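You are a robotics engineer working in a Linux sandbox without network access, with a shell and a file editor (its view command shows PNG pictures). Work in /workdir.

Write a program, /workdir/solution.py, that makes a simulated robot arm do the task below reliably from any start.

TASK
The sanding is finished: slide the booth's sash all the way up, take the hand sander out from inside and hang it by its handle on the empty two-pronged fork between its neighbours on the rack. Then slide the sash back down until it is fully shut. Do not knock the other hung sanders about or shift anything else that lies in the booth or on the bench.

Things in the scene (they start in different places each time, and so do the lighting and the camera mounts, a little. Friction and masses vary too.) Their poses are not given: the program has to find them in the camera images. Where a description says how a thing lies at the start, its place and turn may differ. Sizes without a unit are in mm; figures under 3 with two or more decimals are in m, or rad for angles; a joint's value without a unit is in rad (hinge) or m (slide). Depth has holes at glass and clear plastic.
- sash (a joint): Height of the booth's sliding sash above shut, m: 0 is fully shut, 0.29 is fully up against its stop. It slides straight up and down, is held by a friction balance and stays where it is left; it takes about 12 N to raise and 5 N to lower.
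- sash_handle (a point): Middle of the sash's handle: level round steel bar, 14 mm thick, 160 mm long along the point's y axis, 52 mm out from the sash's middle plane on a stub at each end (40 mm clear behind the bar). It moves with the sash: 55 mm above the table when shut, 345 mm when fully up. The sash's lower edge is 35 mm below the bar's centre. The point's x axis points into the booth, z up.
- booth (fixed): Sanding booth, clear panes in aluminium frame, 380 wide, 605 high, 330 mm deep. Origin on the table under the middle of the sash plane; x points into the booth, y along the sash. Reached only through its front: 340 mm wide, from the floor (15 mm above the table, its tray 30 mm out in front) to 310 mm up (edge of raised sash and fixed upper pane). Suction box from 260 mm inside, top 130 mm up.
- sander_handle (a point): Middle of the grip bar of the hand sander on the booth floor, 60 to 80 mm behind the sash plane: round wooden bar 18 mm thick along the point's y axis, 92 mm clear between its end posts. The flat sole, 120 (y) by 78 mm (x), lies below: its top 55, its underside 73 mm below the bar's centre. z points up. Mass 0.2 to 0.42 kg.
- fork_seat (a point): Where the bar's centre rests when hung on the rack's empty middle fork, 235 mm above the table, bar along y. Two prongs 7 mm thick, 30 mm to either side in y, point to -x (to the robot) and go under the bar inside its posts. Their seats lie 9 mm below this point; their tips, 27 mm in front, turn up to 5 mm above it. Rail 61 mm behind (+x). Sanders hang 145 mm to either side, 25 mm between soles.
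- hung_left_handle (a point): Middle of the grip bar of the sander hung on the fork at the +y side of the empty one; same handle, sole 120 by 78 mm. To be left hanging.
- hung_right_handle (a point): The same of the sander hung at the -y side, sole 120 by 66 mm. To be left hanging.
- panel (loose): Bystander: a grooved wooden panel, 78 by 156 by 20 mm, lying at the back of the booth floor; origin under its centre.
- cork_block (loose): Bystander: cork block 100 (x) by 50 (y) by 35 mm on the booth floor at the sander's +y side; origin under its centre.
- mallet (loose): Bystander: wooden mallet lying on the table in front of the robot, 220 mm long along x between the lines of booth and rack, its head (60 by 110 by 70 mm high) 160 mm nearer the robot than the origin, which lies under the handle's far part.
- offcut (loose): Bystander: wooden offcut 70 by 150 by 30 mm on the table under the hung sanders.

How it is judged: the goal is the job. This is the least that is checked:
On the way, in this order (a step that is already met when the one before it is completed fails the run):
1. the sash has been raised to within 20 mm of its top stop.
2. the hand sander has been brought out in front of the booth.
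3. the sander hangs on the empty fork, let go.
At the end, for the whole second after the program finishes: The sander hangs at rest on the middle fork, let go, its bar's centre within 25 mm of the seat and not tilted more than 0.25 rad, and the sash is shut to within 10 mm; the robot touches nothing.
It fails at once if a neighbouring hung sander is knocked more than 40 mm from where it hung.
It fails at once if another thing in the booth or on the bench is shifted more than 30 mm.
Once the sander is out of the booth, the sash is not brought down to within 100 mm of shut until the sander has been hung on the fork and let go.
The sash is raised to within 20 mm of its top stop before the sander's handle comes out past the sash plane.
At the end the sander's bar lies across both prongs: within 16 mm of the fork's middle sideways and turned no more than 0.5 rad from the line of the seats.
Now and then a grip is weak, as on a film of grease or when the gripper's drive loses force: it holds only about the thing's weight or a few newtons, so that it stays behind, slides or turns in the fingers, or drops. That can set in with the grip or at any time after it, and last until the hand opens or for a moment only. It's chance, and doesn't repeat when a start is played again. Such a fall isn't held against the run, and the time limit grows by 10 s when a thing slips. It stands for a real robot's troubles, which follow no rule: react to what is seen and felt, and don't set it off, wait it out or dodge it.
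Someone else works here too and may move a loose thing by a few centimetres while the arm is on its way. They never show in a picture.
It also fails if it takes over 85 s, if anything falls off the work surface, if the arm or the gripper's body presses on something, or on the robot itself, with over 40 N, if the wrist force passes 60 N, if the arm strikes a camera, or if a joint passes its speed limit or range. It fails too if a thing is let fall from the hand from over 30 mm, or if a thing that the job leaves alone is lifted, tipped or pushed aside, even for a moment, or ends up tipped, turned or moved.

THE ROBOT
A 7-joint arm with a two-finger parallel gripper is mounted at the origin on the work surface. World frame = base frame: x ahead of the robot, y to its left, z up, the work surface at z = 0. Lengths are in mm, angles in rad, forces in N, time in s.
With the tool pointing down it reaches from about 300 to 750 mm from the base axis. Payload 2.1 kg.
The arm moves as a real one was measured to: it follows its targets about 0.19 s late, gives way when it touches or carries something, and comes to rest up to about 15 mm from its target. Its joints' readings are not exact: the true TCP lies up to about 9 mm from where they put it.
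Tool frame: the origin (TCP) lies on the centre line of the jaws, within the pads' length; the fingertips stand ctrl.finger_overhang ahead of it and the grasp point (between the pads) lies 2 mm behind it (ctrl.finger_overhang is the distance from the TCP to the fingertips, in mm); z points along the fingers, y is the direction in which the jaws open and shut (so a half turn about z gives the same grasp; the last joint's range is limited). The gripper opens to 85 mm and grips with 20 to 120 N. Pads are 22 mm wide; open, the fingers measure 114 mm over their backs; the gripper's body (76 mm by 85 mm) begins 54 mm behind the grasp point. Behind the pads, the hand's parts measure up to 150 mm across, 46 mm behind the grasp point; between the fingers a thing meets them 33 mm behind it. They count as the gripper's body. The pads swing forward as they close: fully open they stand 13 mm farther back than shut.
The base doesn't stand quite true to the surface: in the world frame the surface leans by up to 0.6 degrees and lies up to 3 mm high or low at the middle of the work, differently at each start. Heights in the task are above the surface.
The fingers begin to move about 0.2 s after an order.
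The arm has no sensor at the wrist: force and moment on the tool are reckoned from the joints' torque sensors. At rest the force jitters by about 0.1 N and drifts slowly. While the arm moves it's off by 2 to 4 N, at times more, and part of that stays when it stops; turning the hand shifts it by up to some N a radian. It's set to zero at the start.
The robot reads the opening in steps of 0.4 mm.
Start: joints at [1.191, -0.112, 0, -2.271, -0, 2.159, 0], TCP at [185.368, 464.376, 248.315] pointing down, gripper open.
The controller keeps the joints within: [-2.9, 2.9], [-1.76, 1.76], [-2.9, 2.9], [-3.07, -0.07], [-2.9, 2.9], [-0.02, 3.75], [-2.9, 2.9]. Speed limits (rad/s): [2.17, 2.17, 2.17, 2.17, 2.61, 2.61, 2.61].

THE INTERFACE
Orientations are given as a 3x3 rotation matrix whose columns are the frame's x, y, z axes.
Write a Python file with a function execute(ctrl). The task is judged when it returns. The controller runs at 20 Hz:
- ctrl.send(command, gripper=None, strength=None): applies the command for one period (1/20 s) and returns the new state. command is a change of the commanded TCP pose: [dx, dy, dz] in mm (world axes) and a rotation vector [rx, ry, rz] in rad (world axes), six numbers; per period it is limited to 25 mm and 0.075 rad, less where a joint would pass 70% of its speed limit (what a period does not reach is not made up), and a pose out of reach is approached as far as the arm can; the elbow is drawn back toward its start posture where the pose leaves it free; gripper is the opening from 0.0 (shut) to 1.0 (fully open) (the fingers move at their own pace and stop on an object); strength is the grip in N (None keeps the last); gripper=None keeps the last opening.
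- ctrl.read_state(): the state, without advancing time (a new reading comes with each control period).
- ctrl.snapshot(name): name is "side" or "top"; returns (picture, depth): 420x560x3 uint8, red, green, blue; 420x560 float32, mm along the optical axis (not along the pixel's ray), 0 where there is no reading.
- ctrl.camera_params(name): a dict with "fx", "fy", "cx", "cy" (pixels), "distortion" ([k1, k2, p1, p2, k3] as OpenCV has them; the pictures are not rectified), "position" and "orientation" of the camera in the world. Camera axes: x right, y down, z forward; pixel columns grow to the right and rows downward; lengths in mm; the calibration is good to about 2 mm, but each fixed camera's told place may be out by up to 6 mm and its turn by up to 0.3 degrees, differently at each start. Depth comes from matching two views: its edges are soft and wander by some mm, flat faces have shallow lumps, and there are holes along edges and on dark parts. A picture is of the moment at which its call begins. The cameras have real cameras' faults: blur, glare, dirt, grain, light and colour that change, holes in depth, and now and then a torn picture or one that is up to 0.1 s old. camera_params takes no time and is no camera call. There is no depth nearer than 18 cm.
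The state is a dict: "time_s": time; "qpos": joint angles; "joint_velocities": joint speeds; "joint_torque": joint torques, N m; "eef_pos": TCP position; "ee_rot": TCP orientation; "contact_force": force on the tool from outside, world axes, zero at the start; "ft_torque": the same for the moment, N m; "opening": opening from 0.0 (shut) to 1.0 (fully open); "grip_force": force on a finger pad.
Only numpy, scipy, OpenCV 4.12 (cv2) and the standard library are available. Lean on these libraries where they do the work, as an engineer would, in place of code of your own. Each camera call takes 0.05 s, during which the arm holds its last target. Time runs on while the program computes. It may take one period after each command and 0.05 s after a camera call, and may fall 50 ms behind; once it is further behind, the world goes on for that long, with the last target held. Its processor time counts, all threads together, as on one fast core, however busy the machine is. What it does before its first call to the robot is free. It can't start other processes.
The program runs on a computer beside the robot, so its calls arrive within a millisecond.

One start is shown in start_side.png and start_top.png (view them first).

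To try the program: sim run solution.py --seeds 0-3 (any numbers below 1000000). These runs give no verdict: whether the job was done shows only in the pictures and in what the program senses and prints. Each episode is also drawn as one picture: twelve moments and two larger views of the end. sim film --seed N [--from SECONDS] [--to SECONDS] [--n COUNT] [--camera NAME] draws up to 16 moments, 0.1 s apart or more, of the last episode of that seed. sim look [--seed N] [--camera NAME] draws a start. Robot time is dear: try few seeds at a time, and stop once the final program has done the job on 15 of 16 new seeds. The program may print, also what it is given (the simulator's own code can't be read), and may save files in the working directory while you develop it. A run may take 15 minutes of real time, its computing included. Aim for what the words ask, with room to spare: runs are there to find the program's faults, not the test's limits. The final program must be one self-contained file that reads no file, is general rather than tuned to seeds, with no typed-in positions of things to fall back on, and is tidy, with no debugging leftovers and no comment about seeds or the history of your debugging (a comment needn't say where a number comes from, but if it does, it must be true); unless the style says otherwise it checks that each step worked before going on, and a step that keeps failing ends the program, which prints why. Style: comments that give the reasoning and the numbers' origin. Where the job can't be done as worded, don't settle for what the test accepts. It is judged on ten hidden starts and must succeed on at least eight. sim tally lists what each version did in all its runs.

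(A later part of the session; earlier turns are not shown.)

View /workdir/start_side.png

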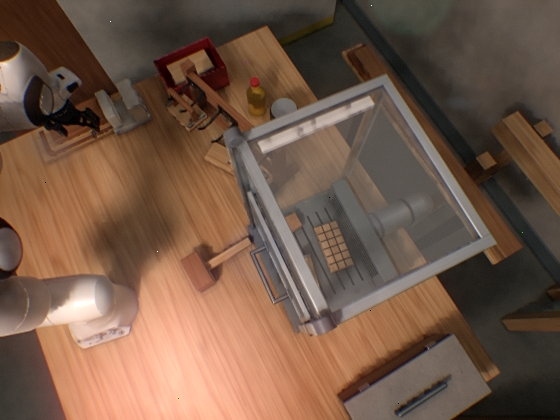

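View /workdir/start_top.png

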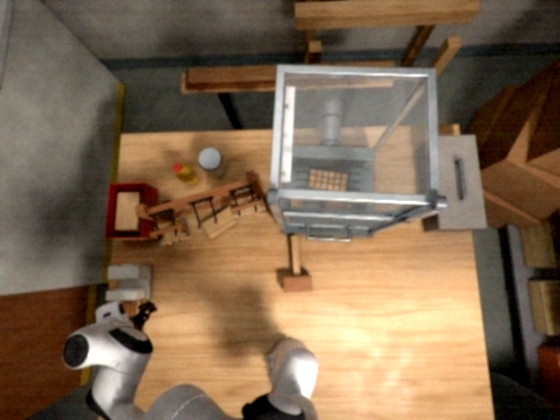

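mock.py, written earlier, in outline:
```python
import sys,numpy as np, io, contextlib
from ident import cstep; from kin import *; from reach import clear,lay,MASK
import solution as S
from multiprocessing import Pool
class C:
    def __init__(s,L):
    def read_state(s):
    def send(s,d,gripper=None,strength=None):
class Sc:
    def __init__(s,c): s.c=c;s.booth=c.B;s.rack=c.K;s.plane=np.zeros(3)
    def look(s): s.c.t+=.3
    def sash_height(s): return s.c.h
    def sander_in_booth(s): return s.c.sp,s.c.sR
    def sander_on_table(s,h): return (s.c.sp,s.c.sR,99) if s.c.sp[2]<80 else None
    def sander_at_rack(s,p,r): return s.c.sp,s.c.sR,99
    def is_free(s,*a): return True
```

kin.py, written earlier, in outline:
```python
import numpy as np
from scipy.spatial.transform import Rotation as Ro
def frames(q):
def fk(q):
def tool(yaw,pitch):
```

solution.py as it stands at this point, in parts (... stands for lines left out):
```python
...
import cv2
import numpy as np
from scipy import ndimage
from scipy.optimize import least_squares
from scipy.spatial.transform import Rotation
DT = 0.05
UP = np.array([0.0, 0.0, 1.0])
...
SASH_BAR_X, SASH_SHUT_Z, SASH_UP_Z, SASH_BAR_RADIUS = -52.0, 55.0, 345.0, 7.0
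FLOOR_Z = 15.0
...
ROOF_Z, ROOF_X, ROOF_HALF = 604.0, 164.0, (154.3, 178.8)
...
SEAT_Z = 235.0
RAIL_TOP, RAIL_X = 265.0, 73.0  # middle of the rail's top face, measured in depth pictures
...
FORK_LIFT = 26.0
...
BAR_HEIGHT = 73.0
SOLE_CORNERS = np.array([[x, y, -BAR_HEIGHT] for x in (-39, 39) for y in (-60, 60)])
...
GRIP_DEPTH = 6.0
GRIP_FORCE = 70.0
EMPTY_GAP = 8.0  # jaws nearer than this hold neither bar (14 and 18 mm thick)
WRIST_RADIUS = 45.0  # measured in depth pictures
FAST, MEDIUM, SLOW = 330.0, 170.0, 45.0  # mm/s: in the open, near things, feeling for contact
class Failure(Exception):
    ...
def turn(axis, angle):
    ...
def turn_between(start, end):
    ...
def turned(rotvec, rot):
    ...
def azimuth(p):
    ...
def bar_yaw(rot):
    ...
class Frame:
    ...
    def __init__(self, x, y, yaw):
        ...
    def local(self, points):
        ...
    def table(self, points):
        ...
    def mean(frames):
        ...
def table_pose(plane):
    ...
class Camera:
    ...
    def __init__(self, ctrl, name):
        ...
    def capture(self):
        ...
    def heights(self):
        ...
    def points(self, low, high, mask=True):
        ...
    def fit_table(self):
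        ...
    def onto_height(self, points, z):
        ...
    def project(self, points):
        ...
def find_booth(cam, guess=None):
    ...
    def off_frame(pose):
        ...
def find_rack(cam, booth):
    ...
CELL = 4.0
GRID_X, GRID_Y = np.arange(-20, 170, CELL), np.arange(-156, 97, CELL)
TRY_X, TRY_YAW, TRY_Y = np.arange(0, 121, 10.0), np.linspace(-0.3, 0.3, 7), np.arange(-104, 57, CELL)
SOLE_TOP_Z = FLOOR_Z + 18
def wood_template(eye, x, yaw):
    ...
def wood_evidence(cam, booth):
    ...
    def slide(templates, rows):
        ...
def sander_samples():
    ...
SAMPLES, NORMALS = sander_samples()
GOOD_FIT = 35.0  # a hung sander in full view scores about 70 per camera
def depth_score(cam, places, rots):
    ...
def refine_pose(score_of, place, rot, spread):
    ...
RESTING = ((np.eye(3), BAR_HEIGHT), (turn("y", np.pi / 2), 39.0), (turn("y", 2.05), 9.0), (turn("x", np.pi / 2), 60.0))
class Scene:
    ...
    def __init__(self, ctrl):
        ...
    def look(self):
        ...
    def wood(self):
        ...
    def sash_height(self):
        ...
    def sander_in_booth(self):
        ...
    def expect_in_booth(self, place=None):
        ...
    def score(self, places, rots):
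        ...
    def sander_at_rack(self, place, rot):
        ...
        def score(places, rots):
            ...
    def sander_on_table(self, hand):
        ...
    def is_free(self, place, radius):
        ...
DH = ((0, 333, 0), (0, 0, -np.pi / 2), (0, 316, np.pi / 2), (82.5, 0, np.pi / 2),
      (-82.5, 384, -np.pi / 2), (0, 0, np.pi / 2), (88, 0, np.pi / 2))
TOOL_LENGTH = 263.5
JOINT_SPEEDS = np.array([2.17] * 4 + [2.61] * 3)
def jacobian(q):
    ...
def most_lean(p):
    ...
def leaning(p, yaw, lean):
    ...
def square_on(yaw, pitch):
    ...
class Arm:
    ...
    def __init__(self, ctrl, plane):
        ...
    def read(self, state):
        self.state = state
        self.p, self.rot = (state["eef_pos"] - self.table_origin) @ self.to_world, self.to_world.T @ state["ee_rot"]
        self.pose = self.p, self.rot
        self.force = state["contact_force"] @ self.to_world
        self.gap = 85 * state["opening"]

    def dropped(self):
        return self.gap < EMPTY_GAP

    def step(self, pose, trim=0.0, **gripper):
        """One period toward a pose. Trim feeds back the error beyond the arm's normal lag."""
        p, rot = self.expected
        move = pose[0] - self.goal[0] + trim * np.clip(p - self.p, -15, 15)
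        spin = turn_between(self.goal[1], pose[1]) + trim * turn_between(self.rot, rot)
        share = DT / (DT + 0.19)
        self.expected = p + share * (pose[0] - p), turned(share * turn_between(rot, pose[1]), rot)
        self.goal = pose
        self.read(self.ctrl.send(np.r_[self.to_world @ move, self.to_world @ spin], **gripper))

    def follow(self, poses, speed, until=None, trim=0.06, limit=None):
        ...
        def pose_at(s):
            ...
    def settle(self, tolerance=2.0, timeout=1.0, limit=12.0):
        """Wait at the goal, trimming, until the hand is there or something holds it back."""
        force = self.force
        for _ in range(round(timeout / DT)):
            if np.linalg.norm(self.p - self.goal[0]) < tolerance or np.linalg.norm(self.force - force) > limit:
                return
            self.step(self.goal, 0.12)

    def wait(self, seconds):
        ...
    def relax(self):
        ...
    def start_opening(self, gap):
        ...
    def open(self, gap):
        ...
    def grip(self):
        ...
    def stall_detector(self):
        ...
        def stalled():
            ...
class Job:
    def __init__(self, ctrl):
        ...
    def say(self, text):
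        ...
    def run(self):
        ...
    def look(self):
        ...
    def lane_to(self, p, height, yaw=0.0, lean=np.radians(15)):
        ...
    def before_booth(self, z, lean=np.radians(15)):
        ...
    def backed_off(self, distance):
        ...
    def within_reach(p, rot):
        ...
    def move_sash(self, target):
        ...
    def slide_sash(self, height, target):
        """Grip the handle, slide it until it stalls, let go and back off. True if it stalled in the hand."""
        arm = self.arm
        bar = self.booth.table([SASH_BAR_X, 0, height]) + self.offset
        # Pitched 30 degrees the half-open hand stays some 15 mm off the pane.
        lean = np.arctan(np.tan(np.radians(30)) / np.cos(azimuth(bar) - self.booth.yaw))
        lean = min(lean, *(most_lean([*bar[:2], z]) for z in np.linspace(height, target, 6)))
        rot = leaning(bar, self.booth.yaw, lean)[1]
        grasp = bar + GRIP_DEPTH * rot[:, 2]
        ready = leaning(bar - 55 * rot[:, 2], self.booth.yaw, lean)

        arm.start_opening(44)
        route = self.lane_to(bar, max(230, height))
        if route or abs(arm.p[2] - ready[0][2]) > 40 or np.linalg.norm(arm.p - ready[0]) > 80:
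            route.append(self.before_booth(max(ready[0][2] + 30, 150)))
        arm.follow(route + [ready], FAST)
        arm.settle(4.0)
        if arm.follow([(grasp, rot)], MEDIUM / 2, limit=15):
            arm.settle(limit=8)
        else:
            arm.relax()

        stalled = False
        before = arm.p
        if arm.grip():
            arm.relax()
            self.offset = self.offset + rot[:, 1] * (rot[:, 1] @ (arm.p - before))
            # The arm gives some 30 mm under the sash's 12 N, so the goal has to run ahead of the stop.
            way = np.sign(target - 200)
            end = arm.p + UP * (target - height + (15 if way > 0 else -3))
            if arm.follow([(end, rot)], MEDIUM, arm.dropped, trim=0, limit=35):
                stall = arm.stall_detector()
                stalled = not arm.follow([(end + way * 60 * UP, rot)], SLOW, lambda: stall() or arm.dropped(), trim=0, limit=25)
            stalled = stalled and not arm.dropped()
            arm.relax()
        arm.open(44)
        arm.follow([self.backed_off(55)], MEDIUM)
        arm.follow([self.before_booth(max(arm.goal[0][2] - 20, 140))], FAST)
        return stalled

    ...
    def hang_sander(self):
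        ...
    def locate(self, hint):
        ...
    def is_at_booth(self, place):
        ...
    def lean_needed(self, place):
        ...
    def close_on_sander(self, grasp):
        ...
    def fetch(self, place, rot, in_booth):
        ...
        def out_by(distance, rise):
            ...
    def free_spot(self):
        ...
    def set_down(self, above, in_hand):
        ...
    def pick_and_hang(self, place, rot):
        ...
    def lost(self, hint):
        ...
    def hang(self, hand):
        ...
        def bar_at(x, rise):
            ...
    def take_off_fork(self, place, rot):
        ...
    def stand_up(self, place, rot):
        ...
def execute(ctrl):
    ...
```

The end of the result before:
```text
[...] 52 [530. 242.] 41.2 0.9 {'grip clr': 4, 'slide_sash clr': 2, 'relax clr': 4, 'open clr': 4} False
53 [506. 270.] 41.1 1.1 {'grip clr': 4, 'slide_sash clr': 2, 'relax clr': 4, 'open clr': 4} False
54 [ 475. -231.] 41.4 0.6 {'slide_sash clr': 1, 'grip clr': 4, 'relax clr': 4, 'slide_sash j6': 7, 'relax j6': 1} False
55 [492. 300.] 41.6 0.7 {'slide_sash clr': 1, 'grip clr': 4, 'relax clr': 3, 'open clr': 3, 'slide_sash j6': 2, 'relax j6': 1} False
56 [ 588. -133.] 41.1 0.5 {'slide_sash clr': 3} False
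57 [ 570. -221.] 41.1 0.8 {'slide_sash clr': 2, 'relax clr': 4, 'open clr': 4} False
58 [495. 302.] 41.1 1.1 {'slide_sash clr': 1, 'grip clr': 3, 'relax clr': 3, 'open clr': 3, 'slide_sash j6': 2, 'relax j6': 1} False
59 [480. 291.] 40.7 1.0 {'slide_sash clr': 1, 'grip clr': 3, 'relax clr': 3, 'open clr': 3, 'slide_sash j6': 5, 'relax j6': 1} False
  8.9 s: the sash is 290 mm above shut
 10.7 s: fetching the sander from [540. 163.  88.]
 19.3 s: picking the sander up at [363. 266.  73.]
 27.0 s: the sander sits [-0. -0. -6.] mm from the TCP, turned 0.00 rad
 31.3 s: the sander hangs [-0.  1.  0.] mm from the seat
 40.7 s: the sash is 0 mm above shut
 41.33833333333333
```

```bash
cd /workdir; cat > m2.py <<'E'
from mock import *
np.set_printoptions(precision=2,suppress=True,linewidth=200)
c=C(lay(int(sys.argv[1])));S.execute(c);print(np.array(c.L))
for nm,q,cl,p in c.log[int(sys.argv[2]):int(sys.argv[3]):5]: print(nm,q,int(cl),p.round())
E
python3 m2.py 28 0 330
```

```text
  9.2 s: the sash is 290 mm above shut
 11.0 s: fetching the sander from [631. 299.  88.]
 20.6 s: picking the sander up at [445. 266.  73.]
 27.8 s: the sander sits [ 0.  0. -6.] mm from the TCP, turned 0.00 rad
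 32.1 s: the sander hangs [0. 1. 0.] mm from the seat
 41.6 s: the sash is 0 mm above shut
[ 560.71  302.55   -0.07  468.93 -227.77    0.08    1.56   70.65    0.11   78.05]
slide_sash [ 1.19 -0.11  0.   -2.27  0.    2.16  0.  ] 99 [185. 464. 248.]
slide_sash [ 1.17 -0.12 -0.01 -2.29  0.01  2.18  0.09] 99 [190. 462. 247.]
slide_sash [ 1.13 -0.13 -0.04 -2.34  0.05  2.24  0.3 ] 99 [206. 451. 240.]
slide_sash [ 1.07 -0.14 -0.06 -2.39  0.08  2.31  0.54] 99 [232. 436. 230.]
slide_sash [ 1.01 -0.14 -0.08 -2.44  0.1   2.39  0.79] 99 [260. 418. 219.]
slide_sash [ 0.96 -0.13 -0.09 -2.48  0.12  2.47  1.05] 99 [288. 400. 207.]
slide_sash [ 0.9  -0.12 -0.1  -2.51  0.13  2.56  1.31] 99 [317. 382. 196.]
slide_sash [ 0.84 -0.09 -0.1  -2.53  0.12  2.65  1.6 ] 99 [347. 363. 184.]
slide_sash [ 0.79 -0.05 -0.1  -2.53  0.08  2.72  1.91] 99 [376. 345. 173.]
slide_sash [ 0.74  0.   -0.11 -2.52  0.01  2.79  2.25] 88 [405. 326. 162.]
slide_sash [ 0.7   0.07 -0.11 -2.61  0.03  3.14  2.15] 63 [435. 311. 147.]
slide_sash [ 0.49  0.18  0.06 -2.64  0.04  3.43  2.06] 43 [463. 300. 132.]
slide_sash [ 0.49  0.18  0.06 -2.64  0.03  3.45  2.06] 36 [475. 292. 126.]
slide_sash [ 0.5   0.19  0.05 -2.64  0.04  3.44  2.06] 34 [478. 290. 125.]
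slide_sash [ 0.51  0.26  0.04 -2.6   0.04  3.47  2.06] 30 [484. 292. 117.]
slide_sash [ 0.52  0.33  0.03 -2.55  0.04  3.5   2.06] 21 [493. 297. 103.]
slide_sash [ 0.52  0.41  0.03 -2.49  0.03  3.52  2.06] 11 [504. 304.  87.]
slide_sash [ 0.52  0.41  0.03 -2.49  0.03  3.52  2.06] 6 [509. 307.  77.]
slide_sash [ 0.52  0.41  0.02 -2.49  0.03  3.52  2.07] 4 [511. 308.  74.]
grip [ 0.53  0.41  0.02 -2.49  0.03  3.52  2.07] 4 [511. 308.  73.]
slide_sash [ 0.53  0.41  0.02 -2.49  0.02  3.52  2.07] 4 [512. 308.  73.]
slide_sash [ 0.53  0.35  0.02 -2.51  0.02  3.47  2.07] 4 [512. 308.  80.]
slide_sash [ 0.53  0.22  0.01 -2.53  0.03  3.37  2.07] 3 [512. 308. 110.]
slide_sash [ 0.55  0.1  -0.   -2.53  0.03  3.25  2.07] 3 [512. 308. 148.]
slide_sash [ 0.57 -0.   -0.03 -2.52 -0.    3.14  2.1 ] 3 [513. 309. 189.]
slide_sash [ 0.57 -0.09 -0.03 -2.49 -0.01  3.02  2.1 ] 3 [513. 309. 231.]
slide_sash [ 0.57 -0.17 -0.03 -2.45 -0.01  2.9   2.11] 2 [513. 309. 273.]
slide_sash [ 0.57 -0.23 -0.02 -2.4  -0.01  2.78  2.11] 2 [513. 309. 316.]
slide_sash [ 0.56 -0.24 -0.02 -2.37 -0.01  2.75  2.1 ] 3 [512. 308. 345.]
slide_sash [ 0.56 -0.26 -0.02 -2.36 -0.01  2.72  2.1 ] 3 [512. 308. 362.]
relax [ 0.56 -0.22 -0.02 -2.4  -0.01  2.79  2.1 ] 4 [512. 308. 358.]
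slide_sash [ 0.56 -0.22 -0.02 -2.41 -0.01  2.8   2.1 ] 3 [512. 308. 345.]
slide_sash [ 0.56 -0.25 -0.02 -2.41 -0.01  2.78  2.1 ] 5 [510. 307. 344.]
slide_sash [ 0.56 -0.36 -0.01 -2.43 -0.01  2.69  2.1 ] 17 [497. 300. 364.]
slide_sash [ 0.56 -0.36  0.   -2.4  -0.01  2.59  2.13] 28 [485. 296. 377.]
slide_sash [ 0.57 -0.33  0.04 -2.29  0.01  2.33  2.21] 41 [464. 301. 374.]
look [ 0.58 -0.3   0.05 -2.24  0.02  2.2   2.25] 57 [440. 309. 367.]
locate [ 0.58 -0.3   0.05 -2.24  0.02  2.2   2.25] 64 [430. 311. 366.]
locate [ 0.59 -0.29  0.04 -2.32  0.02  2.31  2.25] 61 [427. 312. 354.]
locate [ 0.59 -0.23  0.04 -2.48  0.01  2.58  2.24] 24 [428. 313. 306.]
locate [ 0.59 -0.1   0.04 -2.59  0.01  2.86  2.24] 23 [429. 314. 236.]
look [ 0.6  -0.07  0.04 -2.61  0.01  2.93  2.24] 52 [427. 313. 191.]
look [ 0.6  -0.07  0.04 -2.61  0.01  2.93  2.24] 64 [425. 312. 177.]
fetch [ 0.6  -0.06  0.03 -2.62 -0.    2.96  2.23] 68 [425. 312. 173.]
fetch [ 0.54 -0.02  0.04 -2.66 -0.21  3.17  2.33] 69 [433. 310. 168.]
fetch [ 0.52  0.01 -0.03 -2.63 -0.66  3.22  2.69] 66 [445. 311. 168.]
fetch [ 0.62  0.05 -0.2  -2.56 -1.12  3.25  2.9 ] 64 [449. 317. 170.]
fetch [ 0.69  0.08 -0.29 -2.45 -1.58  3.27  2.9 ] 67 [450. 322. 170.]
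fetch [ 0.34  0.15  0.07 -2.32 -1.96  3.24  2.9 ] 79 [453. 323. 164.]
fetch [ 0.02  0.31  0.35 -2.18 -2.03  3.16  2.9 ] 51 [490. 315. 148.]
fetch [-0.14  0.45  0.49 -2.07 -1.99  3.09  2.9 ] 21 [541. 309. 135.]
fetch [-0.44  0.58  0.82 -2.07 -2.08  2.94  2.9 ] 7 [572. 305. 123.]
fetch [-0.66  0.76  1.07 -2.11 -2.13  2.76  2.9 ] 3 [584. 304. 117.]
fetch [-0.79  0.94  1.23 -2.14 -2.17  2.59  2.9 ] 8 [592. 304. 122.]
close_on_sander [-0.79  1.03  1.24 -2.12 -2.19  2.54  2.9 ] 8 [603. 301. 127.]
close_on_sander [-0.75  1.09  1.21 -2.07 -2.22  2.53  2.9 ] 0 [617. 299. 120.]
close_on_sander [-0.72  1.14  1.18 -2.01 -2.24  2.53  2.9 ] -11 [631. 299. 105.]
close_on_sander [-0.75  1.21  1.21 -2.03 -2.26  2.48  2.9 ] -14 [635. 299.  94.]
close_on_sander [-0.77  1.27  1.24 -2.03 -2.27  2.45  2.9 ] -13 [635. 300.  87.]
grip [-0.77  1.26  1.23 -2.03 -2.27  2.45  2.9 ] -12 [635. 300.  85.]
close_on_sander [-0.74  1.19  1.19 -2.02 -2.25  2.5   2.9 ] -14 [635. 300.  84.]
close_on_sander [-0.71  1.14  1.15 -2.01 -2.24  2.55  2.9 ] -16 [635. 301.  83.]
fetch [-0.74  1.09  1.19 -2.06 -2.21  2.55  2.9 ] -14 [631. 300.  90.]
fetch [-0.83  1.09  1.26 -2.19 -2.24  2.5   2.9 ] 4 [609. 301. 105.]
fetch [-0.91  1.11  1.33 -2.32 -2.26  2.44  2.9 ] 35 [573. 303. 114.]
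fetch [-0.99  1.15  1.4  -2.44 -2.26  2.39  2.9 ] 69 [533. 306. 122.]
```

```bash
cd /workdir; python3 - <<'E'
s=open('solution.py').read()
s=s.replace('''        self.p, self.rot = (state["eef_pos"] - self.table_origin) @ self.to_world, self.to_world.T @ state["ee_rot"]
''','''        # Orientations stay in world axes: the table's lean is too small to matter for them.
        self.p, self.rot = (state["eef_pos"] - self.table_origin) @ self.to_world, state["ee_rot"]
''')
s=s.replace('''    def step(self, pose, trim=0.0, **gripper):
        """One period toward a pose. Trim feeds back the error beyond the arm's normal lag."""
        p, rot = self.expected
        move = pose[0] - self.goal[0] + trim * np.clip(p - self.p, -15, 15)
        spin = turn_between(self.goal[1], pose[1]) + trim * turn_between(self.rot, rot)
''','''    def step(self, pose, trim=0.0, trim_turn=0.0, **gripper):
        """One period toward a pose. The trims feed back the error beyond the arm's normal lag."""
        p, rot = self.expected
        move = pose[0] - self.goal[0] + trim * np.clip(p - self.p, -15, 15)
        # Small errors of turn are let be: near the wrist's singularity they cost large joint moves.
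        askew = turn_between(self.rot, rot)
        spin = turn_between(self.goal[1], pose[1]) + trim_turn * askew * (np.linalg.norm(askew) > 0.025)
''')
s=s.replace("self.to_world @ spin]","spin]").replace("self.step(self.goal, 0.12)","self.step(self.goal, 0.12, 0.12)")
s=s.replace("for z in np.linspace(height, target, 6)))","for z in np.linspace(height, target - 25, 6)))")
open('solution.py','w').write(s)
s=open('mock.py').read()
s=s.replace("if cl<5:","if cl<(5 if nm not in('slide_sash','relax','open','grip') else -1):")
open('mock.py','w').write(s)
E
OMP_NUM_THREADS=1 python3 mock.py 160
```

```text
0 [470. 183.] 41.0 1.2 {'slide_sash clr': -1} False
1 [ 483. -315.] 42.6 0.8 {'slide_sash clr': -1} False
7 [562. 305.] 42.0 1.6 {'fetch j7': 9, 'fetch clr': 2} False
12 [489. 315.] 43.4 2.3 {'slide_sash j7': 56, 'grip j7': 10, 'relax j7': 4, 'look j7': 6, 'fetch j7': 59, 'fetch clr': -21, 'close_on_sander j7': 31, 'close_on_sander clr': -21, 'grip clr': -19, 'set_down j7': 18, 'open j7': 1, 'slide_sash clr': -6, 'relax clr': -5, 'open clr': -5} False
13 [566. 297.] 42.5 2.3 {'fetch j7': 47, 'fetch clr': -7, 'close_on_sander j7': 34, 'close_on_sander clr': -9, 'grip j7': 5, 'grip clr': -5, 'set_down j7': 22, 'relax j7': 2, 'open j7': 1} False
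21 [ 554. -248.] 49.9 2.1 {'slide_sash clr': -5, 'relax clr': -4, 'open clr': -5} False
28 [561. 303.] 42.5 2.3 {'fetch j7': 47, 'fetch clr': -22, 'close_on_sander j7': 24, 'close_on_sander clr': -30, 'grip j7': 5, 'grip clr': -20, 'set_down j7': 27, 'relax j7': 2, 'open j7': 1} False
31 [549. 143.] 47.6 0.8 {'slide_sash clr': -1} False
40 [583. 265.] 41.8 2.3 {'fetch j7': 45, 'fetch clr': -11, 'close_on_sander j7': 32, 'close_on_sander clr': -16, 'grip j7': 5, 'grip clr': -9, 'set_down j7': 21, 'relax j7': 2, 'open j7': 1} False
43 [468. 139.] 44.0 0.5 {'pick_and_hang j4': 7, 'slide_sash clr': -1} False
48 [ 529. -246.] 59.5 2.4 {'slide_sash clr': -20, 'slide_sash j3': 1, 'relax clr': -20, 'open clr': -20, 'fetch clr': -46, 'close_on_sander clr': -46, 'grip clr': -46} False
60 [ 472. -135.] 42.3 1.2 {'close_on_sander clr': -7, 'grip clr': -7, 'pick_and_hang clr': -6, 'slide_sash clr': -1} False
61 [ 549. -281.] 49.8 2.1 {'slide_sash clr': -10, 'relax clr': -9, 'open clr': -10} False
68 [ 549. -295.] 52.9 2.3 {'close_on_sander j6': 31, 'close_on_sander clr': -36, 'grip j6': 5, 'grip clr': -34, 'fetch j6': 24, 'fetch clr': -40, 'set_down j6': 13, 'relax j6': 2, 'open j6': 1} False
75 [548. 160.] 41.0 0.8 {'open clr': -1, 'slide_sash clr': -1} False
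84 [559. 306.] 42.1 1.2 {'close_on_sander j6': 22, 'fetch j6': 19, 'set_down j6': 22, 'relax j6': 4, 'open j6': 1} False
91 [567. 307.] 42.2 1.1 {'fetch j7': 10} False
94 [ 555. -284.] 42.9 2.4 {'fetch clr': 4, 'fetch j7': 28, 'close_on_sander j7': 1} False
104 [492. 265.] 41.9 1.0 {'slide_sash clr': -1} False
109 [559. 294.] 41.0 2.3 {'fetch j7': 46, 'fetch clr': -11, 'close_on_sander j7': 34, 'close_on_sander clr': -11, 'grip j7': 5, 'grip clr': -9, 'set_down j7': 23, 'relax j7': 2, 'open j7': 1} False
118 [ 500. -313.] 52.1 2.4 {'fetch clr': -46, 'close_on_sander clr': -46, 'grip clr': -46} False
119 [ 567. -273.] 42.5 1.7 {} False
126 [ 473. -314.] 42.1 0.9 {'slide_sash clr': -2} False
147 [ 544. -283.] 51.7 2.1 {'slide_sash clr': -10, 'relax clr': -9, 'open clr': -10, 'close_on_sander j6': 42, 'close_on_sander clr': -12, 'grip j6': 5, 'grip clr': -10, 'fetch j6': 16, 'fetch clr': -12, 'set_down j6': 16, 'relax j6': 2, 'open j6': 1} False
156 [477. 131.] 41.0 0.9 {'slide_sash clr': -1} False
157 [ 514. -298.] 52.7 2.4 {'fetch clr': -46, 'close_on_sander clr': -46, 'grip clr': -46} False
158 [ 539. -282.] 51.8 2.4 {'fetch clr': -46, 'close_on_sander clr': -46, 'grip clr': -46} False
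  8.9 s: the sash is 290 mm above shut
 10.7 s: fetching the sander from [540. 163.  88.]
 19.3 s: picking the sander up at [363. 266.  73.]
 27.0 s: the sander sits [-0.  0. -6.] mm from the TCP, turned 0.00 rad
 31.3 s: the sander hangs [-0.  1.  0.] mm from the seat
 40.7 s: the sash is 0 mm above shut
 42.206875000000004
```

```bash
cd /workdir; python3 -c "
from kin import *
for j4 in(-2.4,-2.6): p,R,_=fk(np.array([0,0,0,j4,0,np.pi,0]));print(p,np.degrees(np.arctan2(R[0,2],-R[2,2])))"
cat > probe_body.py <<'E'

import pickle
def execute(ctrl):
    np.set_printoptions(precision=3,suppress=True,linewidth=200)
    log=[]; send=ctrl.send
    class P:
        def send(s,d,**k): st=send(d,**k); log.append((np.array(d),st)); return st
        read_state=staticmethod(ctrl.read_state)
    a=Arm(P(),np.zeros(3)); az=1.4
    def pose(r,z,lean,eps): return np.array([r*np.cos(az),r*np.sin(az),z]),turn('z',az)@turn('y',-np.radians(lean))@turn('x',eps)@np.diag([1,-1,-1.])
    a.follow([pose(R0,Z0+90,L0,0)],FAST); a.wait(.5)
    for eps in (.005,.03):
        a.follow([pose(R0,Z0+90,L0,eps)],FAST,trim=0); n=len(log)
        a.follow([pose(R0,Z0-70,L0,eps)],120,trim=0); a.wait(.4); print(eps,turn_between(a.rot,a.goal[1]),a.p-a.goal[0])
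        a.follow([pose(R0,Z0+90,L0,eps)],120,trim=0); a.wait(.4); print(eps,turn_between(a.rot,a.goal[1]),a.p-a.goal[0])
        for d,s in log[n::4]: print(s['qpos'])
    pickle.dump(log,open('data/probe.pkl','wb'))
E
```

```text
[ 6.45582395e+02 -6.18312806e-14  2.86710202e+02] 42.49012916860242
[ 5.62382364e+02 -6.82389711e-14  1.82064675e+02] 31.030973265985956
```

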